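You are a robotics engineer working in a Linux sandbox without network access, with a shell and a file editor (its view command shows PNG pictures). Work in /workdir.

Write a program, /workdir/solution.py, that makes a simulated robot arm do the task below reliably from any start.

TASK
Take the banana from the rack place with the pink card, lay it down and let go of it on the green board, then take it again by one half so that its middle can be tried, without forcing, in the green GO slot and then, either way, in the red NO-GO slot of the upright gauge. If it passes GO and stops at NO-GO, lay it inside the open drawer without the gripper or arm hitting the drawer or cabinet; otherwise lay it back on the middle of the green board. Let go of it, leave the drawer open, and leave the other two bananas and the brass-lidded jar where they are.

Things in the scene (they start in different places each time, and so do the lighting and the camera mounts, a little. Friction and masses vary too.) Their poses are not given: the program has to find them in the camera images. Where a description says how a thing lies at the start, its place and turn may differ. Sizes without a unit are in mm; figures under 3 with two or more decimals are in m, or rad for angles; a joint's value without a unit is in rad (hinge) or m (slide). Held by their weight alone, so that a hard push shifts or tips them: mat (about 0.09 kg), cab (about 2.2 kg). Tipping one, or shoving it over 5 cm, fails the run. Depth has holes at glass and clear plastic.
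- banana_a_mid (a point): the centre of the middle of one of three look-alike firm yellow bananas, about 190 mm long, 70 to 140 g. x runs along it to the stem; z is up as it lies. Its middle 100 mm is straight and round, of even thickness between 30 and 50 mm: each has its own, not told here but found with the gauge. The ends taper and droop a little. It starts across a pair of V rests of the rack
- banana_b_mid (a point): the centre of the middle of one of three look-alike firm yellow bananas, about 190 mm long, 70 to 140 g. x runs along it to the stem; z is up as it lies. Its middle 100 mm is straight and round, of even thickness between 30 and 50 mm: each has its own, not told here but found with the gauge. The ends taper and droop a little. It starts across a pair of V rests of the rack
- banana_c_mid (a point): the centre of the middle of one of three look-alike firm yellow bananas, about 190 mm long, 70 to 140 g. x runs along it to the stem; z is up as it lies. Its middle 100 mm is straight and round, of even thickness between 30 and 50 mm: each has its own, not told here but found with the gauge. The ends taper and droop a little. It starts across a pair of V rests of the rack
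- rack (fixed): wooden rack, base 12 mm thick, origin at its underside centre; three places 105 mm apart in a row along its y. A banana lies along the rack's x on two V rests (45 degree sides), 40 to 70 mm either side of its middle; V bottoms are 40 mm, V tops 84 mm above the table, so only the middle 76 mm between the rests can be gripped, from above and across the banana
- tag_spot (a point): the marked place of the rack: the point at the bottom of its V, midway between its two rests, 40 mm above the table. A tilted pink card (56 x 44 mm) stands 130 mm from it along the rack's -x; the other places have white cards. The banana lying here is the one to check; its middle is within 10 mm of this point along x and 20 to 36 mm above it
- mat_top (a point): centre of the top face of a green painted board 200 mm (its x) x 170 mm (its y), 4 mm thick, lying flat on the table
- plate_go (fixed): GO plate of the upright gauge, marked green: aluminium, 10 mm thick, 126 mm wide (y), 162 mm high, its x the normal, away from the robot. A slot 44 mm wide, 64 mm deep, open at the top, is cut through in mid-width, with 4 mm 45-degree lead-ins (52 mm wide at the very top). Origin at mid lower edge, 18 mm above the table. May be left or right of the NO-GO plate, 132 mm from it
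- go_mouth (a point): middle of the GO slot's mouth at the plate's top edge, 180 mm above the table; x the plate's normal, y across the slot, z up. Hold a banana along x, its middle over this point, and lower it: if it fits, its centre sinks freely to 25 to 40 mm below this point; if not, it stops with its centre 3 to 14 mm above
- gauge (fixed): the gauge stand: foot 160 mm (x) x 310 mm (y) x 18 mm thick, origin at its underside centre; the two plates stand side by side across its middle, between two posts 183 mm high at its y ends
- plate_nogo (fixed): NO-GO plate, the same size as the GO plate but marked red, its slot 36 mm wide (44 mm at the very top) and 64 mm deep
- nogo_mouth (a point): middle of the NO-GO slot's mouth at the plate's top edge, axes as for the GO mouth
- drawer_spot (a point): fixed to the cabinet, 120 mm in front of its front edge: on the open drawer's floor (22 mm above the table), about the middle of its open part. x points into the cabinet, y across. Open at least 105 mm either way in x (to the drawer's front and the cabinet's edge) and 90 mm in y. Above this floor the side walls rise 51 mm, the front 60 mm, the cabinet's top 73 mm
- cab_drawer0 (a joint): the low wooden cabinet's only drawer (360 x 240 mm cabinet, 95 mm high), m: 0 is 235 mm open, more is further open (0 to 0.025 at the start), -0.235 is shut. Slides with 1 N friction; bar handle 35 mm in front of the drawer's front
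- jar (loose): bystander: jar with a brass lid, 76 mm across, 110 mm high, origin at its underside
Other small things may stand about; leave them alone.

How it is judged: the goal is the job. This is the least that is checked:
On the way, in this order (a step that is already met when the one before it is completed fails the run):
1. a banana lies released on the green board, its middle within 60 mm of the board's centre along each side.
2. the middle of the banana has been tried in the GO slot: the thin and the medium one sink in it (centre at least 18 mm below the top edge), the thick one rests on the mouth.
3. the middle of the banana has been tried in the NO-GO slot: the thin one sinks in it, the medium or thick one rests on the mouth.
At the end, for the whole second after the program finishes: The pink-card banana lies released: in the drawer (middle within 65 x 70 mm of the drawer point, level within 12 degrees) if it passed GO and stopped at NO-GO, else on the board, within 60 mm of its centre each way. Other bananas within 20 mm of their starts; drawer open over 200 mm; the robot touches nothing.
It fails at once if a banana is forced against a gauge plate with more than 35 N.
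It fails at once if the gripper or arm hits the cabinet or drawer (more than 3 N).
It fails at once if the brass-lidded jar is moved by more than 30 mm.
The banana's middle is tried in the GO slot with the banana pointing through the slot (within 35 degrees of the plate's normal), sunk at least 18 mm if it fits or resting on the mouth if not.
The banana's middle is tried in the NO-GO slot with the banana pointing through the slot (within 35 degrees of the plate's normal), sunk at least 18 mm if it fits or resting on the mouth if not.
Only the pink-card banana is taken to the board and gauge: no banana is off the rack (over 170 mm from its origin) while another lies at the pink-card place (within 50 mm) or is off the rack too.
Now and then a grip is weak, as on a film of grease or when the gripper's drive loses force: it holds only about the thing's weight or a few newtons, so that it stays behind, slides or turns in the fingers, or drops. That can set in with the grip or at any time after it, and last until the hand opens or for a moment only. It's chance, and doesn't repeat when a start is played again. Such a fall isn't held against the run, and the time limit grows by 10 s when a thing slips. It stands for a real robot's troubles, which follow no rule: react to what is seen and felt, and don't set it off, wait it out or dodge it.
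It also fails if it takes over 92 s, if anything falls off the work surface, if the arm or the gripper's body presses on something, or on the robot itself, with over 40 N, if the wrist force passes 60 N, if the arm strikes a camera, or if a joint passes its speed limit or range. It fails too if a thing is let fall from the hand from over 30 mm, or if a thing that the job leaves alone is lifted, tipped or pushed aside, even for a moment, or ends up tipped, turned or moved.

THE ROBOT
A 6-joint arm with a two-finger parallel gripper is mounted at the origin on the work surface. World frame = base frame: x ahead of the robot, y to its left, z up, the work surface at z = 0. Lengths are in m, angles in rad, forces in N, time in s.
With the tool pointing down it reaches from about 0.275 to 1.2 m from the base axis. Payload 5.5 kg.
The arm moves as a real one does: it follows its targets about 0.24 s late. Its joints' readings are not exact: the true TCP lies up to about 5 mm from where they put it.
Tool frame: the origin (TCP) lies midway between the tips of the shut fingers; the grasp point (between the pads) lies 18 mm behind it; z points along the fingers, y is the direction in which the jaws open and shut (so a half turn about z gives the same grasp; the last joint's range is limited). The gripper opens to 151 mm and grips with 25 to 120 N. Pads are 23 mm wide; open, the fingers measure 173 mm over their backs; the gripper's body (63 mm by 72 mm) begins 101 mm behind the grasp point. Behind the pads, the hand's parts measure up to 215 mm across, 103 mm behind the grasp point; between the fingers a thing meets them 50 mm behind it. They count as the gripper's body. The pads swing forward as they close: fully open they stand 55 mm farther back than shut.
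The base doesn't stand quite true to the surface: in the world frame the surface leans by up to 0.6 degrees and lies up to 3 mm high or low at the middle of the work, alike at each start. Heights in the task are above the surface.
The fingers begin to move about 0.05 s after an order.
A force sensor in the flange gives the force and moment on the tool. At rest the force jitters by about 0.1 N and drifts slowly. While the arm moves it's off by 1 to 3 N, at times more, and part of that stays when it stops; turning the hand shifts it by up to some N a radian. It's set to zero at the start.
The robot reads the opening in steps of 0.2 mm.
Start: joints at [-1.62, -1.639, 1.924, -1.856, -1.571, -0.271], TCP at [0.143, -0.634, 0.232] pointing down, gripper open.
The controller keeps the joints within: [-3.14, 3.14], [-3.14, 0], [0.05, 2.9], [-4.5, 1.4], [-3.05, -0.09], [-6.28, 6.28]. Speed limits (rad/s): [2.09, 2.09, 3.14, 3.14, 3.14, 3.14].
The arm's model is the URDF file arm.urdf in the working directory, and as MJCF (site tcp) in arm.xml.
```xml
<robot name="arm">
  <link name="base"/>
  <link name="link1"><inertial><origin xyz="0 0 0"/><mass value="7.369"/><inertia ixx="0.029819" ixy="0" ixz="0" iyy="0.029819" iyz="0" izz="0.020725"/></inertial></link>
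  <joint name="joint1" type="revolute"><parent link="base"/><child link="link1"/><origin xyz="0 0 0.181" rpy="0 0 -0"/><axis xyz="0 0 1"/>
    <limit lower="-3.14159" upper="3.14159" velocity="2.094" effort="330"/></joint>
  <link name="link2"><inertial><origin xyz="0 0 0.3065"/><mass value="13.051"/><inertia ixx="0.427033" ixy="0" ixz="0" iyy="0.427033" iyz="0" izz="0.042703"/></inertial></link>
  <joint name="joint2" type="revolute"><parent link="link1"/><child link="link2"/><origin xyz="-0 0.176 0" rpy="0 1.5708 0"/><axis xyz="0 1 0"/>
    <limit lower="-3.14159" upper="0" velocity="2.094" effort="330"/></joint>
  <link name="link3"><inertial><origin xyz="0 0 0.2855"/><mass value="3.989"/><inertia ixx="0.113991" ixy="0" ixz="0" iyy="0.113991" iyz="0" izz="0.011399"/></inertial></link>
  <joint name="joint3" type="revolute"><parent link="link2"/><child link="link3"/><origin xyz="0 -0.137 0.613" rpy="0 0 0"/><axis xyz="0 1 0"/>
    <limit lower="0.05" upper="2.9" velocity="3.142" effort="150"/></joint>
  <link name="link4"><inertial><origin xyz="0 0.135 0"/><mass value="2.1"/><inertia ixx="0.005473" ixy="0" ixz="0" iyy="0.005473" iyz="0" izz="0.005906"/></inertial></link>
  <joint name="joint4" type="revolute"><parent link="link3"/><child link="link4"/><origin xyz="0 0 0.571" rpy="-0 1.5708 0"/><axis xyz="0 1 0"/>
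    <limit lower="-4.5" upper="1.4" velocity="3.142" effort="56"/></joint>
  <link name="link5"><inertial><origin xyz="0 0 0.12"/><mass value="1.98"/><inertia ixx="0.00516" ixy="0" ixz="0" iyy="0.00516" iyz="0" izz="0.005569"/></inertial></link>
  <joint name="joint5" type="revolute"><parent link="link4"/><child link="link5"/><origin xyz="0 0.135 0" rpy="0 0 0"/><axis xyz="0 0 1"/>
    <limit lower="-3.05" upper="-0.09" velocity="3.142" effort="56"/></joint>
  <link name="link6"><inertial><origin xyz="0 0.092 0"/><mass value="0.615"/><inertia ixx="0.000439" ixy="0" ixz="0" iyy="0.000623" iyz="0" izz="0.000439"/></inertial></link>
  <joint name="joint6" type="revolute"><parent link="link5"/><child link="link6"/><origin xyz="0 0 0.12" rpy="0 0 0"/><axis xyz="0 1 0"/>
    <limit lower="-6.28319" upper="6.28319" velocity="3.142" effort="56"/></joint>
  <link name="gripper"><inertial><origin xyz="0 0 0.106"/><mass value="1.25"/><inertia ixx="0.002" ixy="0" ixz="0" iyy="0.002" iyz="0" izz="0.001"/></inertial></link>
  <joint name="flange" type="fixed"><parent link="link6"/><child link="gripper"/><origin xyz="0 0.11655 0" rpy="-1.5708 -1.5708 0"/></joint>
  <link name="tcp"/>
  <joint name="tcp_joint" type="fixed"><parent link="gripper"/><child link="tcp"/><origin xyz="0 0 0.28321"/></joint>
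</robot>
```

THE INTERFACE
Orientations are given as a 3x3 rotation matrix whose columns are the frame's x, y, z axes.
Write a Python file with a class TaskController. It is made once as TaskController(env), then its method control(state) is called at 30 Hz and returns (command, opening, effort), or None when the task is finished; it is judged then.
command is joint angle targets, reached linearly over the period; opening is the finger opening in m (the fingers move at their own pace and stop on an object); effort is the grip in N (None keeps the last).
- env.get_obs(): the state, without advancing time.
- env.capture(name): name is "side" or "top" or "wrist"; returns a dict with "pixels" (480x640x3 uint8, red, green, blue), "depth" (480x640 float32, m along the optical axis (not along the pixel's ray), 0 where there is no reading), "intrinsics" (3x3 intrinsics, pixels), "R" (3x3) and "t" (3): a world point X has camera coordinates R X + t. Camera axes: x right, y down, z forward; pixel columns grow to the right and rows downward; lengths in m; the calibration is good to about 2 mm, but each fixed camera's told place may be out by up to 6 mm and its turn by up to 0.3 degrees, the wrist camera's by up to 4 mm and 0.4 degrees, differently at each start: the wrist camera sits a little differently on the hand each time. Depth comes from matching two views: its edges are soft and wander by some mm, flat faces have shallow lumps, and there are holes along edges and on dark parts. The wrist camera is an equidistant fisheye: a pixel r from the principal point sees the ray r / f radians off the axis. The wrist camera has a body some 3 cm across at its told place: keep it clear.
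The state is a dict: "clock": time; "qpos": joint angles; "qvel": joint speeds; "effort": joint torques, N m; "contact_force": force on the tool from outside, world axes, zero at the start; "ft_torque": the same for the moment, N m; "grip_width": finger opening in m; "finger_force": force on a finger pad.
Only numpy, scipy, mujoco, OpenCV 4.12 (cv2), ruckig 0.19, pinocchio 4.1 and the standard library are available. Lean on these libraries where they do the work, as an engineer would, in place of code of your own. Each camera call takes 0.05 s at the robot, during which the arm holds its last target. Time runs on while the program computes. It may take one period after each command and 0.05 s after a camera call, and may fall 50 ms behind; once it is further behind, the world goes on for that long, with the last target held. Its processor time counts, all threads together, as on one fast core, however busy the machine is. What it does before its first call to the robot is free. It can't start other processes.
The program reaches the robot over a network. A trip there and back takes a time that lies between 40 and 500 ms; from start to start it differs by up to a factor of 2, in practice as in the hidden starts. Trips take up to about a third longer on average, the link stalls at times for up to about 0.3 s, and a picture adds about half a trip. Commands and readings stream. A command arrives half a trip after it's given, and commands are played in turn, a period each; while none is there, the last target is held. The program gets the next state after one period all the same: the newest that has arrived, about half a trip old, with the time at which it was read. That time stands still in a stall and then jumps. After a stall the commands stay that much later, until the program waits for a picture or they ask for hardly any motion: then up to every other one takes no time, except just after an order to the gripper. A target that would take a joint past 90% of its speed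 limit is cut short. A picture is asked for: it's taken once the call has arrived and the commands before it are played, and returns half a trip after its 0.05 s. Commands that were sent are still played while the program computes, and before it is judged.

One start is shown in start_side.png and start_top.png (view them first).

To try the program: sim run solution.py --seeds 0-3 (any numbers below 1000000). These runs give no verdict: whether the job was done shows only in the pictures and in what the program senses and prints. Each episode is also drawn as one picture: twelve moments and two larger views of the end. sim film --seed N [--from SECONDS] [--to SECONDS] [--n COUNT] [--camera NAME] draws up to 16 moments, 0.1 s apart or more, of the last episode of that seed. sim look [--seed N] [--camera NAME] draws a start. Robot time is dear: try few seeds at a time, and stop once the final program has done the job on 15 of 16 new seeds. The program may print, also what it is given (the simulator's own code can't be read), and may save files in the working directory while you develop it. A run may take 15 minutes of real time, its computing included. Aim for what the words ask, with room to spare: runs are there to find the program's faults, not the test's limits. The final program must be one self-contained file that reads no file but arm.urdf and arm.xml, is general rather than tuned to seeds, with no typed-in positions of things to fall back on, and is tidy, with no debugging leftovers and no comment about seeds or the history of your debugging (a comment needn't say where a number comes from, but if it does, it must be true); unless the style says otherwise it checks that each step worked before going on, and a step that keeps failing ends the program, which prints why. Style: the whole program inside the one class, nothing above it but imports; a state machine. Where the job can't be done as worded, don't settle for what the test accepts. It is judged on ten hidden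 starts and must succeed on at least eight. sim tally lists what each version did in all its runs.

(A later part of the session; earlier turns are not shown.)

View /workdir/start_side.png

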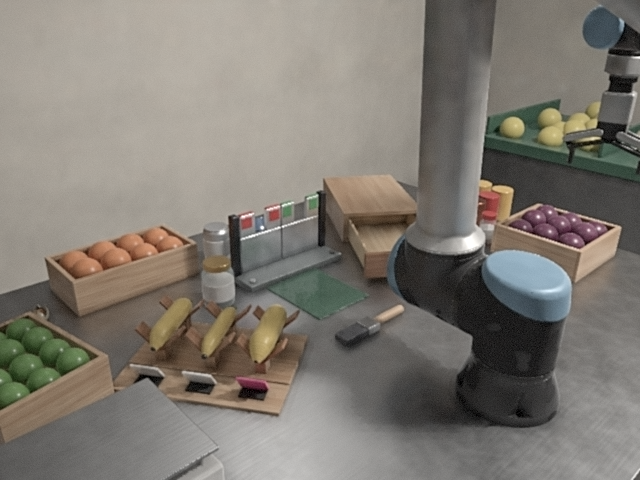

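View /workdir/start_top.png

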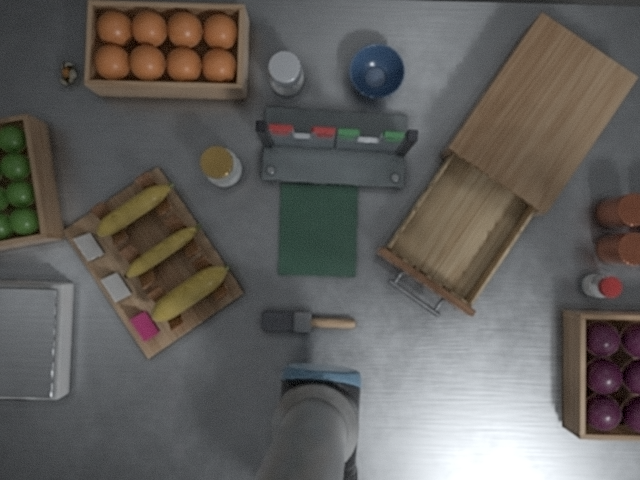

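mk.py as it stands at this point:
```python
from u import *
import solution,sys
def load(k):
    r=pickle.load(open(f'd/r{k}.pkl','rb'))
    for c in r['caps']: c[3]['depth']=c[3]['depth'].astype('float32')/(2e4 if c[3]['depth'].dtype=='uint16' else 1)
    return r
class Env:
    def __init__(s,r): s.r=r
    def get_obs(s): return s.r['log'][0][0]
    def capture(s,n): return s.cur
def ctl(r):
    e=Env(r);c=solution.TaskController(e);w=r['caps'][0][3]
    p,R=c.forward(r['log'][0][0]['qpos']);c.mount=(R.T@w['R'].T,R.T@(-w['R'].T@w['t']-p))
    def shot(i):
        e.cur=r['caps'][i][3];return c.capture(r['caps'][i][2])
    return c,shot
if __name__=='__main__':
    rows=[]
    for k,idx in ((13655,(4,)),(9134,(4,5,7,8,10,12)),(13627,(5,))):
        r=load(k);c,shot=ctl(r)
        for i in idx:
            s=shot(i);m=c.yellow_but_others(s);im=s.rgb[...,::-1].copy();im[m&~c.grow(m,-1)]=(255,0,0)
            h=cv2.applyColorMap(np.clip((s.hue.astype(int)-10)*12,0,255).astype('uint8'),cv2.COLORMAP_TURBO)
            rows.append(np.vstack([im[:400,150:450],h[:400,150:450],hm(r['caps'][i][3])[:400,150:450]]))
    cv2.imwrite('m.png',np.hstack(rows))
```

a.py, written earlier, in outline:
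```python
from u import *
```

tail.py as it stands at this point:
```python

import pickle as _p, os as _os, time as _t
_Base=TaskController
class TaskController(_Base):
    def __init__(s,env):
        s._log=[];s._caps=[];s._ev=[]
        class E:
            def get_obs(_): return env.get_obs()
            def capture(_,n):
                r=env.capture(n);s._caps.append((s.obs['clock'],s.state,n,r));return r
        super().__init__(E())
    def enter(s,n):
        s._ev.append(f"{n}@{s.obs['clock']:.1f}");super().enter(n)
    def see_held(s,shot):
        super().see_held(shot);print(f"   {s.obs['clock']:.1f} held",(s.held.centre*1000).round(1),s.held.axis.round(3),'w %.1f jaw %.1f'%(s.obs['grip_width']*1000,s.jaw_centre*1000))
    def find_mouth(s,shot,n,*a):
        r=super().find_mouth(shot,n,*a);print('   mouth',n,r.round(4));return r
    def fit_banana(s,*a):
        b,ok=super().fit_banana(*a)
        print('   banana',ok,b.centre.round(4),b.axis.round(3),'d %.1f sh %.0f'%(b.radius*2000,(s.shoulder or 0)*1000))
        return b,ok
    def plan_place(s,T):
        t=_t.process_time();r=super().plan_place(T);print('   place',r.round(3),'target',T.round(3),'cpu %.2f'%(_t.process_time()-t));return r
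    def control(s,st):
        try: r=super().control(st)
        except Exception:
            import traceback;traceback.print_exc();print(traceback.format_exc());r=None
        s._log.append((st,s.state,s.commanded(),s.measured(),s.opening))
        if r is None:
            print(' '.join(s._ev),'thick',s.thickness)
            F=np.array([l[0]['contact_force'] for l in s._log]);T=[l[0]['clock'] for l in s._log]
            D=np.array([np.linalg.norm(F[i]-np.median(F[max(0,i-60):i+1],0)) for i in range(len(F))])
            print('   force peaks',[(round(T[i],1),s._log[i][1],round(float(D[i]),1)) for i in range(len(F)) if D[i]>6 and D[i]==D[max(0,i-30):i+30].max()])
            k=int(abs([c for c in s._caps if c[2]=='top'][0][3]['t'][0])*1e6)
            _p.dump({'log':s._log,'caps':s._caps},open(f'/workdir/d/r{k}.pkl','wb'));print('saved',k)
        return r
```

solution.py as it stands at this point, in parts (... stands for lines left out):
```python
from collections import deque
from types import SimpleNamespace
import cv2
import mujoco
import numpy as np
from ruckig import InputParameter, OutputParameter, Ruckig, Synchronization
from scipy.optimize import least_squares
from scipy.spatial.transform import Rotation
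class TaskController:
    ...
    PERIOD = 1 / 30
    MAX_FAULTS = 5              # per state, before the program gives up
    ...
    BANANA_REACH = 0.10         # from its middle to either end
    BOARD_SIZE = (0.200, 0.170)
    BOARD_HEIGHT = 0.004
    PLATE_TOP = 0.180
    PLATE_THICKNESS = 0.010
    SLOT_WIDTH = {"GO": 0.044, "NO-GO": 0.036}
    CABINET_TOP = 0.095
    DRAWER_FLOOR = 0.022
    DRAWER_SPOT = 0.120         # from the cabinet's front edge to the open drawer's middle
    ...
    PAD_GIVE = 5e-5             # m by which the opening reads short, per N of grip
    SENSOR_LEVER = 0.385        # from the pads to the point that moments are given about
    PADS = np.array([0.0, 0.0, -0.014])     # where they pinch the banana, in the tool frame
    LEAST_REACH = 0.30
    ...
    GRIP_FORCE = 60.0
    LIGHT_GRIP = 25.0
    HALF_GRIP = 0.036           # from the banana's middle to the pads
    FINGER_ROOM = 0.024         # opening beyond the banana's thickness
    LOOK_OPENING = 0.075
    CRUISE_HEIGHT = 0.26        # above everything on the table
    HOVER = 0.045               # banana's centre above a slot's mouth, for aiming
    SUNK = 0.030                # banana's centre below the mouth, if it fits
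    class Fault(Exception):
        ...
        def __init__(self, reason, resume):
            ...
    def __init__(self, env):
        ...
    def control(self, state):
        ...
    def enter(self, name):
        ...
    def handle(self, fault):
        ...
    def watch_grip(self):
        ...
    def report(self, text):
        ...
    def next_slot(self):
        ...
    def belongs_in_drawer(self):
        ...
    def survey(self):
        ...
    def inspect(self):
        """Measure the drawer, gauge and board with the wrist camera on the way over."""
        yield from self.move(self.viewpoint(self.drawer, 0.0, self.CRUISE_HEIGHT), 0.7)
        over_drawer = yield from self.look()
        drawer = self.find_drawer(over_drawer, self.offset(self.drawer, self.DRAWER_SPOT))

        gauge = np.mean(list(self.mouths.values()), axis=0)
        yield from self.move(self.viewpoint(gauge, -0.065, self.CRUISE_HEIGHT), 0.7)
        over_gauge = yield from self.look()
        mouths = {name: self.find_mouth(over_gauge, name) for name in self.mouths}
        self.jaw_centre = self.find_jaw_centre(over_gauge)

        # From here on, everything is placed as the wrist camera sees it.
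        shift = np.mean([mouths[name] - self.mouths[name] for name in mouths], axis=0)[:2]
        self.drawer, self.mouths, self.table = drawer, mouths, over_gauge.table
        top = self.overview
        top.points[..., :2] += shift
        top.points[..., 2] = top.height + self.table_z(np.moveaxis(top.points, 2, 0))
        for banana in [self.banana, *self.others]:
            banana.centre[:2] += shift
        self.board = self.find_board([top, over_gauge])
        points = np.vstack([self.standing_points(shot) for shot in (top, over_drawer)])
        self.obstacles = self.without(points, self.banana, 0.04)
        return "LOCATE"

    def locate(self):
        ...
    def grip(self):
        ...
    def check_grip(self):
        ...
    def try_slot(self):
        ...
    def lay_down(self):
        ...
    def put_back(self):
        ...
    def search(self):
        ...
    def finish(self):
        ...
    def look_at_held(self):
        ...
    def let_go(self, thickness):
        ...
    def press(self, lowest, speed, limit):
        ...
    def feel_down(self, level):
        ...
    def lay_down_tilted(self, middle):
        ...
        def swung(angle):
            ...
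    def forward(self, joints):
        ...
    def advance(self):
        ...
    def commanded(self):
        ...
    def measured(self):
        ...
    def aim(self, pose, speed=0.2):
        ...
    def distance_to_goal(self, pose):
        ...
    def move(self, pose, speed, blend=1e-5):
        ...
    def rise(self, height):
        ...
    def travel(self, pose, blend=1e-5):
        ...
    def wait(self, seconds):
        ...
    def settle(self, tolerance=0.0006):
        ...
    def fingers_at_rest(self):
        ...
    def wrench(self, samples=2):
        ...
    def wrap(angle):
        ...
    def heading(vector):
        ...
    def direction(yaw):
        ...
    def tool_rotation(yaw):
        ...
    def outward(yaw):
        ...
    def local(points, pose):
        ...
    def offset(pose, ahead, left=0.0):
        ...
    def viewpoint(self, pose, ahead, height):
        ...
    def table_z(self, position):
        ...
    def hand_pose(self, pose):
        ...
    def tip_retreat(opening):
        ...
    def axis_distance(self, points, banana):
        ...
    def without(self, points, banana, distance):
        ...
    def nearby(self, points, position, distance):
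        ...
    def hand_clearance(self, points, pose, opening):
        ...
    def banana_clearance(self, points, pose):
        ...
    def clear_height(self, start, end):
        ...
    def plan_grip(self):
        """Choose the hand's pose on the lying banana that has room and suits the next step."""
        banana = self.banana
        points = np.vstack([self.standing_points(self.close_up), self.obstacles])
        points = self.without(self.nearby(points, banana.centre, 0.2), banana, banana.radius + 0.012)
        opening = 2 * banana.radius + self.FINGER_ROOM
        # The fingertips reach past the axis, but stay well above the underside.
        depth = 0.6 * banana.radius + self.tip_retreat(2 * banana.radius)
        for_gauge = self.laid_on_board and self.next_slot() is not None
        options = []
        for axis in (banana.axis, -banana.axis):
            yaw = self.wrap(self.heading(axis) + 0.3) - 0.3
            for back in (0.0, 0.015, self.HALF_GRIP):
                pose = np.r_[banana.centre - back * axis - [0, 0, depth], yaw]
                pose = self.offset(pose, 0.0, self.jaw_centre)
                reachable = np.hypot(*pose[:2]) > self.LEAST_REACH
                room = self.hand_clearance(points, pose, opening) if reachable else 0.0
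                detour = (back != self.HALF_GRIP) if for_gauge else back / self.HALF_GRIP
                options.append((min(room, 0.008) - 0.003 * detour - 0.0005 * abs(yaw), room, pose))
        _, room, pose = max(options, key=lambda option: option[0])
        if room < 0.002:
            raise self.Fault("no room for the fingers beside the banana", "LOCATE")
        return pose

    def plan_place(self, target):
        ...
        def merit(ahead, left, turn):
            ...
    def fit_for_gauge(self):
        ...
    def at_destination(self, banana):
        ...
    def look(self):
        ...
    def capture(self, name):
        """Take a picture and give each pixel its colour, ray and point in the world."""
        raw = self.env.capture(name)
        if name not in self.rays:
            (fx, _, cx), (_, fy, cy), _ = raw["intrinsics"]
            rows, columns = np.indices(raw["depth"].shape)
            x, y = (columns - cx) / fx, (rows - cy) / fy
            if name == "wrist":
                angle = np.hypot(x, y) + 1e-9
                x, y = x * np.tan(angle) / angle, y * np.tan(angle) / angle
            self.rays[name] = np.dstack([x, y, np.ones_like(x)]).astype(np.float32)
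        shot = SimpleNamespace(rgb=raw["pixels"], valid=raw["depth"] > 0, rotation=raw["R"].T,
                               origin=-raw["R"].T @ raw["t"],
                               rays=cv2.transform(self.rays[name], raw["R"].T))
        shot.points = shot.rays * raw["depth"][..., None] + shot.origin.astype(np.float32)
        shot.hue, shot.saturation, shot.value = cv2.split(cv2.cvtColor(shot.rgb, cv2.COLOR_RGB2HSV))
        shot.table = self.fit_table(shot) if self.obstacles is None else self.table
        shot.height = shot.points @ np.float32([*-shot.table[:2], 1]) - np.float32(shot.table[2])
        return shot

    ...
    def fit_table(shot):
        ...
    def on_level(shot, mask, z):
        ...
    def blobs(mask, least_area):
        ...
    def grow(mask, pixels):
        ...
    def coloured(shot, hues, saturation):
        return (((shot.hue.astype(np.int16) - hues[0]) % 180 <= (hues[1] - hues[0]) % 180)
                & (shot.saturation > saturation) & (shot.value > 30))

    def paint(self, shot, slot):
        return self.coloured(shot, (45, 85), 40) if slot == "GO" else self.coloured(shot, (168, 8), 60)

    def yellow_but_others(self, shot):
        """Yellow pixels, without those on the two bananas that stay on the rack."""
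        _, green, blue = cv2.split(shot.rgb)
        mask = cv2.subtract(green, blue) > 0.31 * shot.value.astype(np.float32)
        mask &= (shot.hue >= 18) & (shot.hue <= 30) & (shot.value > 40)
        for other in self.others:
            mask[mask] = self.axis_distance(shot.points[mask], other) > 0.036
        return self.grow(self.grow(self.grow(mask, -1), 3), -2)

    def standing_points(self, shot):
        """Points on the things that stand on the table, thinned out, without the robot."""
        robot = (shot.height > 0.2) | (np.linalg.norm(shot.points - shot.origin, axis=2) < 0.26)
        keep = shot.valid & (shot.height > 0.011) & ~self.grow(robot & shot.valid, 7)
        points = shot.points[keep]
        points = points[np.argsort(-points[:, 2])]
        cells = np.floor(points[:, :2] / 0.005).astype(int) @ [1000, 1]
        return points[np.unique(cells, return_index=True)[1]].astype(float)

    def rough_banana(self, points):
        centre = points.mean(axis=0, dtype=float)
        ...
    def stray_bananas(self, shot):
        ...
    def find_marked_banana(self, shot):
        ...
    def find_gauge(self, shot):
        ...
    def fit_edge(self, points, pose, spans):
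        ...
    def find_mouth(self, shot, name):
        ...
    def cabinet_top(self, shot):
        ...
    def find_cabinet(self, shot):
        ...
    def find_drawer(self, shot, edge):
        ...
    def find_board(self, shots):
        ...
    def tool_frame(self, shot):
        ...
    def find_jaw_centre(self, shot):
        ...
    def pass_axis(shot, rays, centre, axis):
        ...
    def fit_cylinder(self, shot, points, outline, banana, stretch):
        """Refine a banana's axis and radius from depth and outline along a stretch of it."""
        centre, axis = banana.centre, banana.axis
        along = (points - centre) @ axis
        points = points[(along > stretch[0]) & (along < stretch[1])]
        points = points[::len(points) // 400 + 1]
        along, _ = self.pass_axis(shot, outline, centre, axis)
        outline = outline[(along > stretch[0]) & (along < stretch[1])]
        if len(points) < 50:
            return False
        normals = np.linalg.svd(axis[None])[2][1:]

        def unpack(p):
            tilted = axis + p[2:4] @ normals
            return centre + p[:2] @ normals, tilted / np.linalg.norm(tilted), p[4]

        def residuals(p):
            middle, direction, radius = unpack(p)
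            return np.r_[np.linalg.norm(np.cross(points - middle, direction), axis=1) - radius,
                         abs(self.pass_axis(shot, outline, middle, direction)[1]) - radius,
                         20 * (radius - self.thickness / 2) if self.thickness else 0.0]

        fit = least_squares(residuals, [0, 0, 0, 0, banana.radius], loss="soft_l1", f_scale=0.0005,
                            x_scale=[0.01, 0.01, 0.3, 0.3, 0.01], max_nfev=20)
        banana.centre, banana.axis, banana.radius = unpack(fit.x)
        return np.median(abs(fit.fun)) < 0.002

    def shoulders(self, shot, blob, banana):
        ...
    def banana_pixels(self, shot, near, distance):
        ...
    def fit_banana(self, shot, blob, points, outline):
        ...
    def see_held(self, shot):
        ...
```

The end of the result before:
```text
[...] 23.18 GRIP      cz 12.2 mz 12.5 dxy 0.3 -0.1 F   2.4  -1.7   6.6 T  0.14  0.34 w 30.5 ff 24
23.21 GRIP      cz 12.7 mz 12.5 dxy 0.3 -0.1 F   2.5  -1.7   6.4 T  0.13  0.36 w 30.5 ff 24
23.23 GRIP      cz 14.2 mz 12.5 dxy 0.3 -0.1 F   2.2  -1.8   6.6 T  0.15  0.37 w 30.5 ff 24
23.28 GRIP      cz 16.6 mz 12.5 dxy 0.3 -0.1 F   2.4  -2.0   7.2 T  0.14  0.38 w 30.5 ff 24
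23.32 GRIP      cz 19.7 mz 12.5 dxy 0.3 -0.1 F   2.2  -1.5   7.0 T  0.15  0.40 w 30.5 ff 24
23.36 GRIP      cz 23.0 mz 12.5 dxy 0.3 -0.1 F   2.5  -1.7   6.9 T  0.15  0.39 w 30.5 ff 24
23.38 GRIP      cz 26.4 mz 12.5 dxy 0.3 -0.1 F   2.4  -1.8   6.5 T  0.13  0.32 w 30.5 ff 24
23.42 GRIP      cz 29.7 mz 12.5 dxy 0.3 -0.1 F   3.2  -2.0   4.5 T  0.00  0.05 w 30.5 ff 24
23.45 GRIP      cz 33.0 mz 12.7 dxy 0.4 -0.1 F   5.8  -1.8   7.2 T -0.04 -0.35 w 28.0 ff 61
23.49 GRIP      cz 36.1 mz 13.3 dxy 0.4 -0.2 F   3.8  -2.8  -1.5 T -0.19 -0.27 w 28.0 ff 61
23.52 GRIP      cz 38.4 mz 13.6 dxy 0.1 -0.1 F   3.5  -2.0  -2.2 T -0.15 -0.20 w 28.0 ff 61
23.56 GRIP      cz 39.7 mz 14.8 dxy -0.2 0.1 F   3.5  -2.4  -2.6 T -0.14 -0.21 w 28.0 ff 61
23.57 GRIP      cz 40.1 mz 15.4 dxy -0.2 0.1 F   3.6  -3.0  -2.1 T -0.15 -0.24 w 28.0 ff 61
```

```bash
cd /workdir; rm d/r10360.pkl; cat > ed.py <<'E'
s=open('solution.py').read()
def rep(a,b):
    global s
    assert s.count(a)==1,(s.count(a),a)
    s=s.replace(a,b)
def between(a,b,new):
    global s
    i=s.index(a);j=s.index(b,i) if b else len(s)
    s=s[:i]+new+s[j:]
def save(): open('solution.py','w').write(s)
E
python - <<'E'
from ed import *
between("    def yellow_but_others","    def standing_points",'''    def yellow_but_others(self, shot):
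        """Yellow pixels, without those on the two bananas that stay on the rack."""
        _, green, blue = cv2.split(shot.rgb)
        tinted = (shot.hue >= 18) & (shot.hue <= 32) & (shot.value > 40)
        mask = tinted & (cv2.subtract(green, blue) > 0.31 * shot.value.astype(np.float32))
        for other in self.others:
            mask[mask] = self.axis_distance(shot.points[mask], other) > 0.036
        # Highlights are pale: bridge them where the tint is right, and fill what they enclose.
        mask = self.grow(self.grow(mask, -1), 1)
        mask = self.grow(self.grow(mask, 2), -2) | (self.grow(self.grow(mask, 10), -10) & tinted)
        filled = mask.astype(np.uint8)
        contours, _ = cv2.findContours(filled, cv2.RETR_EXTERNAL, cv2.CHAIN_APPROX_SIMPLE)
        return cv2.drawContours(filled, contours, -1, 1, cv2.FILLED) > 0

''')
rep('''        along, _ = self.pass_axis(shot, outline, centre, axis)
        outline = outline[(along > stretch[0]) & (along < stretch[1])]''','''        along, beside = self.pass_axis(shot, outline, centre, axis)
        outline = outline[(along > stretch[0]) & (along < stretch[1]) & (abs(beside) > 0.008)]''')
rep('''        robot = (shot.height > 0.2) | (np.linalg.norm(shot.points - shot.origin, axis=2) < 0.26)
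        keep = shot.valid & (shot.height > 0.011) & ~self.grow(robot & shot.valid, 7)''','''        distance = np.linalg.norm(shot.points - shot.origin, axis=2)
        robot = shot.valid & ((shot.height > 0.2) | (distance < 0.26))
        keep = shot.valid & (shot.height > 0.008 + 0.007 * distance) & ~self.grow(robot, 7)''')
save()
t=open('tail.py').read()
t=t.replace("s._caps.append((s.obs['clock'],s.state,n,r))","s._caps.append((s.obs['clock'],s.state,n,dict(r)))")
t=t.replace("            _p.dump({'log':s._log,'caps':s._caps}","            for c in s._caps: c[3]['depth']=(np.clip(c[3]['depth'],0,3.2)*2e4).astype('uint16')\n            _p.dump({'log':s._log,'caps':s._caps[:38]}")
open('tail.py','w').write(t)
E
cat > re_.py <<'E'
from mk import *
import os
def replay(k,verbose=True):
    r=load(k);c,shot=ctl(r);print('==',k)
    L=r['log'];T=np.array([l[0]['clock'] for l in L])
    c.capture_=c.capture
    def run(g,caps):
        it=iter(caps)
        def cap(n):
            return r['caps'][next(it)][3]
        c.env.capture=cap
        def none(*a,**k): return; yield
        c.move=c.settle=c.travel=none
        for _ in g: pass
    run(c.survey(),[0,1]);run(c.inspect(),[2,3]);c.env.capture=lambda n:c.env.cur
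    for i in range(4,len(r['caps'])):
        t,state,n,_=r['caps'][i];c.obs=L[max(0,np.searchsorted(T,t)-1)][0];s=shot(i)
        try:
            if state=='LOCATE':
                near=c.banana.centre if i==4 else c.tool_frame(s)[1]+c.tool_frame(s)[0]@[.045,0,.1]
                b,ok=c.fit_banana(s,*c.banana_pixels(s,near,.08));c.banana=b;c.close_up=s;c.laid_on_board=i>4
                p=c.plan_grip();pts=c.without(c.nearby(np.vstack([c.standing_points(s),c.obstacles]),b.centre,.2),b,b.radius+.012)
                print('%.1f'%t,state,ok,b.centre*1e3,'d %.1f'%(b.radius*2e3),'h %.1f'%((b.centre[2]-c.table_z(b.centre))*1e3),'grip',p,'room %.1f'%(1e3*c.hand_clearance(pts,p,2*b.radius+.024)))
            elif state!='SEARCH':
                c.thickness=c.thickness or c.obs['grip_width']+5e-5*c.obs['finger_force']+.0005
                c.see_held(s);print('%.1f'%t,state,(c.held.centre*1e3).round(1),c.held.axis.round(3),'jaw %.1f'%(c.jaw_centre*1e3))
        except c.Fault as e: print(t,state,e)
    return c,r,shot
if __name__=='__main__':
    for k in sys.argv[1:]: replay(k)
E
python re_.py 13655 9134 13627 2652 24439
```

```text
== 13655
5.8 LOCATE True [443.1307 330.5632  78.598 ] d 45.9 h 69.7 grip [ 0.4434  0.3307  0.0614 -1.0458] room 4.6
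10.6 LOCATE True [443.1895 330.3224  78.4135] d 46.2 h 69.6 grip [ 0.4434  0.3305  0.0611 -1.0486] room 4.3
10.9 LOCATE True [443.0767 330.6171  78.64  ] d 46.0 h 69.8 grip [ 0.4433  0.3308  0.0615 -1.0467] room 4.6
11.2 LOCATE True [443.179  330.5218  78.5546] d 45.9 h 69.7 grip [ 0.4434  0.3307  0.0614 -1.0484] room 4.6
16.1 LOCATE True [443.2625 330.3712  78.5579] d 45.9 h 69.7 grip [ 0.4435  0.3305  0.0614 -1.0445] room 4.7
== 9134
6.2 LOCATE True [467.3486 338.1769  59.56  ] d 31.5 h 60.4 grip [ 0.4683  0.3388  0.0486 -1.0252] room 2.6
10.4 CHECK_GRIP [  0.7   1.6 -10.5] [ 1.    -0.007  0.003] jaw 1.2
12.7 LAY_DOWN [  2.8   1.1 -11.5] [1.    0.007 0.005] jaw 1.2
12.9 CHECK_GRIP [  2.8   1.2 -11.4] [1.    0.003 0.   ] jaw 1.2
14.2 LAY_DOWN [  2.8   1.1 -11.5] [1.    0.009 0.005] jaw 1.2
18.4 LOCATE True [425.7454   2.5366  18.3897] d 31.0 h 20.2 grip [0.3897 0.0034 0.0078 0.0079] room 100.8
24.1 CHECK_GRIP [42.9  2.6 -6.6] [ 1.     0.025 -0.016] jaw 1.2
25.8 TRY_SLOT [43.   2.5 -6.1] [ 0.999  0.031 -0.01 ] jaw 1.2
29.2 TRY_SLOT [42.9  2.3 -6.6] [ 1.     0.026 -0.017] jaw 1.2
37.9 TRY_SLOT [42.9  2.3 -6.6] [ 1.     0.028 -0.01 ] jaw 1.2
40.4 TRY_SLOT [42.9  2.3 -6.8] [ 0.999  0.032 -0.015] jaw 1.2
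48.8 TRY_SLOT [40.9  2.  -6.7] [ 0.999  0.034 -0.016] jaw 1.2
51.6 LAY_DOWN [42.9  2.1 -6.8] [ 0.999  0.032 -0.01 ] jaw 1.2
56.7 LOCATE True [425.3995   1.4655  18.514 ] d 30.7 h 20.3 grip [ 0.3894  0.0036  0.0081 -0.0258] room 101.8
== 13627
5.8 LOCATE True [416.5149 184.3049  63.4914] d 29.2 h 59.7 grip [ 0.4167  0.1845  0.0534 -0.8019] room 8.4
9.8 CHECK_GRIP [ 3.6  0.4 -8.6] [ 1.    -0.017  0.023] jaw 0.3
11.8 LAY_DOWN [ 1.6  0.9 -8.5] [ 1.    -0.021  0.012] jaw 0.3
17.2 LOCATE True [422.3496 -45.1442  19.7667] d 31.8 h 17.7 grip [ 0.3868 -0.0394  0.0088 -0.1529] room 71.9
21.1 CHECK_GRIP [ 37.8   0.7 -10.5] [1.    0.001 0.011] jaw 0.3
22.8 TRY_SLOT [ 35.8   0.4 -10.9] [1.    0.006 0.013] jaw 0.3
24.5 TRY_SLOT [ 35.9   0.4 -11. ] [1.    0.008 0.011] jaw 0.3
32.9 TRY_SLOT [ 35.9   0.7 -11. ] [ 1.    -0.002  0.012] jaw 0.3
35.7 TRY_SLOT [ 35.9   0.3 -11.4] [1.    0.017 0.013] jaw 0.3
44.2 TRY_SLOT [ 35.9   0.5 -11.3] [1.    0.012 0.013] jaw 0.3
46.9 LAY_DOWN [ 35.8   0.5 -10.9] [1.    0.005 0.013] jaw 0.3
53.1 LOCATE True [427.1433 -45.5868  19.6951] d 31.7 h 17.7 grip [ 0.3915 -0.0402  0.0091 -0.1422] room 73.2
== 2652
6.1 LOCATE True [442.2895 276.7042  65.9521] d 30.4 h 59.9 grip [ 0.4432  0.2777  0.0554 -0.7352] room 7.2
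10.1 CHECK_GRIP [ 0.6  1.5 -8.8] [ 1.    -0.011  0.001] jaw 1.4
16.3 LOCATE True [499.1903 -22.3427  22.3579] d 31.7 h 19.6 grip [ 0.4733  0.0027  0.0117 -0.7316] room 27.6
20.2 CHECK_GRIP [ 36.8   2.  -10.4] [ 1.    -0.002  0.012] jaw 1.4
22.8 TRY_SLOT [ 36.8   1.2 -10.6] [1.    0.005 0.011] jaw 1.4
32.1 TRY_SLOT [ 36.8   1.3 -10.7] [1.    0.006 0.01 ] jaw 1.4
34.8 TRY_SLOT [ 36.8   1.2 -10.6] [1.    0.007 0.014] jaw 1.4
43.4 TRY_SLOT [ 36.9   1.1 -10.6] [1.    0.005 0.013] jaw 1.4
50.7 LOCATE True [497.2402 -21.1482  22.5744] d 31.4 h 19.8 grip [ 0.4716  0.0042  0.0119 -0.741 ] room 26.4
== 24439
Traceback (most recent call last):
  File "/workdir/re_.py", line 30, in <module>
    for k in sys.argv[1:]: replay(k)
                           ~~~~~~^^^
  File "/workdir/re_.py", line 15, in replay
    run(c.survey(),[0,1]);run(c.inspect(),[2,3]);c.env.capture=lambda n:c.env.cur
    ~~~^^^^^^^^^^^^^^^^^^
  File "/workdir/re_.py", line 14, in run
    for _ in g: pass
             ^
  File "/workdir/solution.py", line 174, in survey
    self.banana, self.others = self.find_marked_banana(shot)
                               ~~~~~~~~~~~~~~~~~~~~~~~^^^^^^
  File "/workdir/solution.py", line 804, in find_marked_banana
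    raise self.Fault("found no banana at a pink card", "SURVEY")
solution.TaskController.Fault: found no banana at a pink card
```

```bash
cd /workdir; python - <<'E'
from ed import *
rep('''        mask = self.grow(self.grow(mask, 2), -2) | (self.grow(self.grow(mask, 10), -10) & tinted)
''','''        gap = 10 if shot.camera == "wrist" else 2
        mask = self.grow(self.grow(mask, 2), -2) | (self.grow(self.grow(mask, gap), -gap) & tinted)
''')
rep('''shot = SimpleNamespace(rgb=raw["pixels"], valid=raw["depth"] > 0, rotation=raw["R"].T,
                               origin=''','''shot = SimpleNamespace(camera=name, rgb=raw["pixels"], valid=raw["depth"] > 0,
                               rotation=raw["R"].T, origin=''')
save()
E
wc -l solution.py; grep -o "def [a-z_]*" solution.py | sort | uniq -d
cat > rm_.py <<'E'
from re_ import *
from a import scat
import io,contextlib
ims=[]
for k in (13655,9134,13627,24439):
    with contextlib.redirect_stdout(io.StringIO()): c,r,shot=replay(k)
    s=shot(4);b,_=c.fit_banana(s,*c.banana_pixels(s,c.tool_frame(s)[1]+c.tool_frame(s)[0]@[.045,0,.1],.08));c.banana=b;c.close_up=s;c.laid_on_board=False
    p=c.plan_grip();col=[]
    for P in (c.standing_points(s),c.obstacles):
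        P=c.without(c.nearby(P,b.centre,.2),b,b.radius+.012);P=P[P[:,2]>p[2]-.008];a,l=c.local(P,p)
        C=cv2.applyColorMap(np.clip((P[:,2]-p[2]+.008)*5000,0,255).astype('uint8')[:,None],cv2.COLORMAP_TURBO)[:,0]
        col.append(cv2.dilate(scat(-l,a,C,(-.08,.08),(-.1,.1),2500),np.ones((3,3),'uint8')))
        print(k,c.hand_clearance(P,p,2*b.radius+.024))
    ims.append(np.vstack(col))
cv2.imwrite('m.png',np.hstack(ims))
E
python rm_.py; for s in $(seq 10 39); do sim look --seed $s --camera top >/dev/null; done; ls pics | tr '\n' ' '
```

View /workdir/m.png

```text
1004 solution.py
def __init__
13655 0.016427633722028226
13655 0.0045959148557056925
9134 0.008763996712239373
9134 0.0038438325528940107
13627 0.027177070609970478
13627 0.008418862241291757
24439 0.025976055916786225
24439 0.007503370389393642
film_12_2.png film_12_3.png film_12_4.png film_12_5.png film_6_0.png film_6_1.png film_6_2.png film_6_3.png film_8_0.png film_8_1.png look_1.png look_10.png look_11.png look_12.png look_13.png look_14.png look_15.png look_16.png look_17.png look_18.png look_19.png look_2.png look_20.png look_21.png look_22.png look_23.png look_24.png look_25.png look_26.png look_27.png look_28.png look_29.png look_3.png look_30.png look_31.png look_32.png look_33.png look_34.png look_35.png look_36.png look_37.png look_4.png look_5.png look_6.png look_7.png look_8.png look_9.png part_0_2.png
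```

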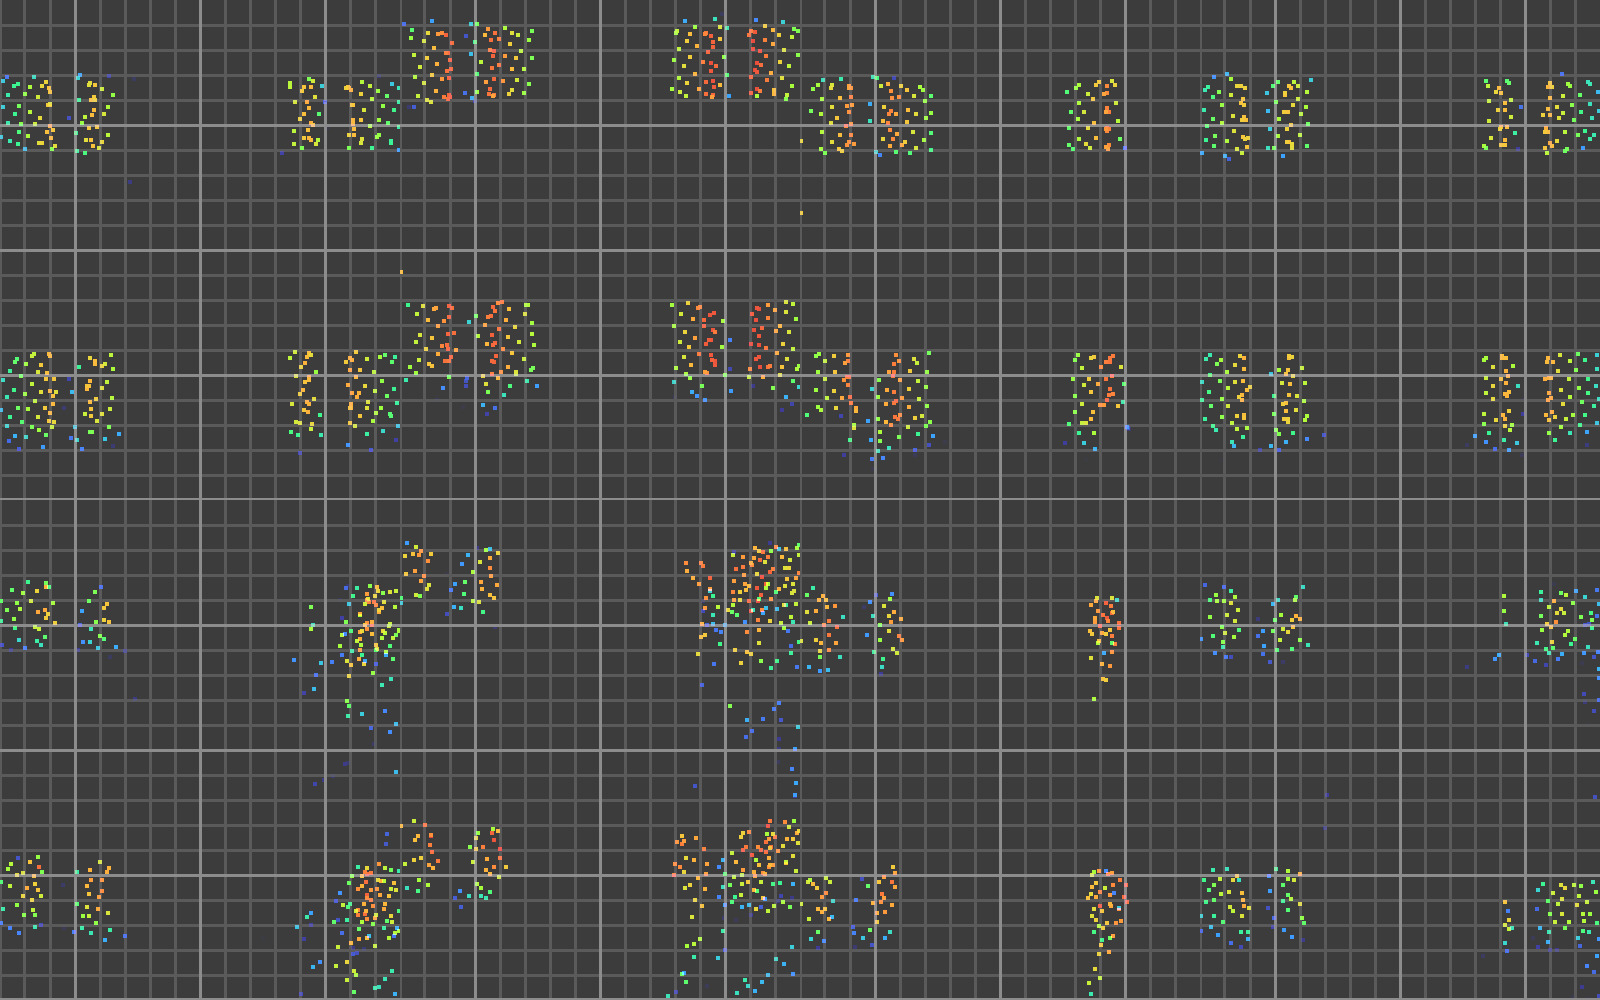

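```bash
cd /workdir; python - <<'E'
from ed import *
rep('''        points = np.vstack([self.standing_points(self.close_up), self.obstacles])
''','''        tall = self.obstacles[self.obstacles[:, 2] > self.table_z(banana.centre) + 0.11]
        points = np.vstack([self.standing_points(self.close_up), tall])
''')
rep('''        points = np.vstack([self.standing_points(shot) for shot in (top, over_drawer)])
''','''        points = np.vstack([self.standing_points(top),
                            self.nearby(self.standing_points(over_drawer), drawer, 0.2)])
''')
save()
E
cat > tp.py <<'E'
from mk import *
from types import SimpleNamespace as NS
c,_=ctl(load(13627));ims=[]
for i in range(8,38):
    im=cv2.imread(f'pics/look_{i}.png');s=NS(camera='top',rgb=im[...,::-1].copy());s.hue,s.saturation,s.value=cv2.split(cv2.cvtColor(im,cv2.COLOR_BGR2HSV))
    out=im.copy()
    green=c.coloured(s,(55,90),45)
    for m,col in((c.yellow_but_others(s),(255,0,0)),(c.coloured(s,(155,176),110),(255,255,255)),(c.grow(c.grow(green,-2),2),(0,255,255)),(c.paint(s,'NO-GO'),(255,255,0))):
        out[m&~c.grow(m,-1)]=col
    ims.append(out[:400,40:])
cv2.imwrite('m.png',cv2.resize(np.vstack([np.hstack(ims[i:i+5]) for i in range(0,30,5)]),None,fx=.8,fy=.8,interpolation=cv2.INTER_AREA))
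E
python tp.py; python re_.py 24439 9134 13655| grep -v TRY
```

View /workdir/m.png

```text
== 24439
5.8 LOCATE True [460.5464 275.1069  77.3793] d 45.5 h 71.2 grip [ 0.459   0.2738  0.0604 -0.8682] room 7.6
9.7 CHECK_GRIP [  2.4  -2.8 -18.5] [1.    0.007 0.02 ] jaw -2.0
15.8 LOCATE True [419.3436  -7.5341  32.5269] d 45.0 h 27.6 grip [ 0.3837 -0.0127  0.0163  0.0865] room 38.6
19.6 CHECK_GRIP [ 38.3  -2.  -17.8] [ 1.    -0.001  0.012] jaw -2.0
38.7 LOCATE True [417.912   -7.6333  32.6251] d 44.9 h 27.7 grip [ 0.3822 -0.0125  0.0162  0.0802] room 38.7
== 9134
6.2 LOCATE True [467.3486 338.1769  59.56  ] d 31.5 h 60.4 grip [ 0.4683  0.3388  0.0486 -1.0252] room 12.8
10.4 CHECK_GRIP [  0.7   1.6 -10.5] [ 1.    -0.007  0.003] jaw 1.2
12.7 LAY_DOWN [  2.8   1.1 -11.5] [1.    0.007 0.005] jaw 1.2
12.9 CHECK_GRIP [  2.8   1.2 -11.4] [1.    0.003 0.   ] jaw 1.2
14.2 LAY_DOWN [  2.8   1.1 -11.5] [1.    0.009 0.005] jaw 1.2
18.4 LOCATE True [425.7454   2.5366  18.3897] d 31.0 h 20.2 grip [0.3897 0.0034 0.0078 0.0079] room 100.8
24.1 CHECK_GRIP [42.9  2.6 -6.6] [ 1.     0.025 -0.016] jaw 1.2
51.6 LAY_DOWN [42.9  2.1 -6.8] [ 0.999  0.032 -0.01 ] jaw 1.2
56.7 LOCATE True [425.3995   1.4655  18.514 ] d 30.7 h 20.3 grip [ 0.3894  0.0036  0.0081 -0.0258] room 101.8
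== 13655
5.8 LOCATE True [443.1307 330.5632  78.598 ] d 45.9 h 69.7 grip [ 0.4434  0.3307  0.0614 -1.0458] room 8.7
10.6 LOCATE True [443.1895 330.3224  78.4135] d 46.2 h 69.6 grip [ 0.4434  0.3305  0.0611 -1.0486] room 8.0
10.9 LOCATE True [443.0767 330.6171  78.64  ] d 46.0 h 69.8 grip [ 0.4433  0.3308  0.0615 -1.0467] room 7.2
11.2 LOCATE True [443.179  330.5218  78.5546] d 45.9 h 69.7 grip [0.4504 0.3174 0.0614 2.0932] room 5.8
16.1 LOCATE True [443.2625 330.3712  78.5579] d 45.9 h 69.7 grip [ 0.4435  0.3305  0.0614 -1.0445] room 9.1
```

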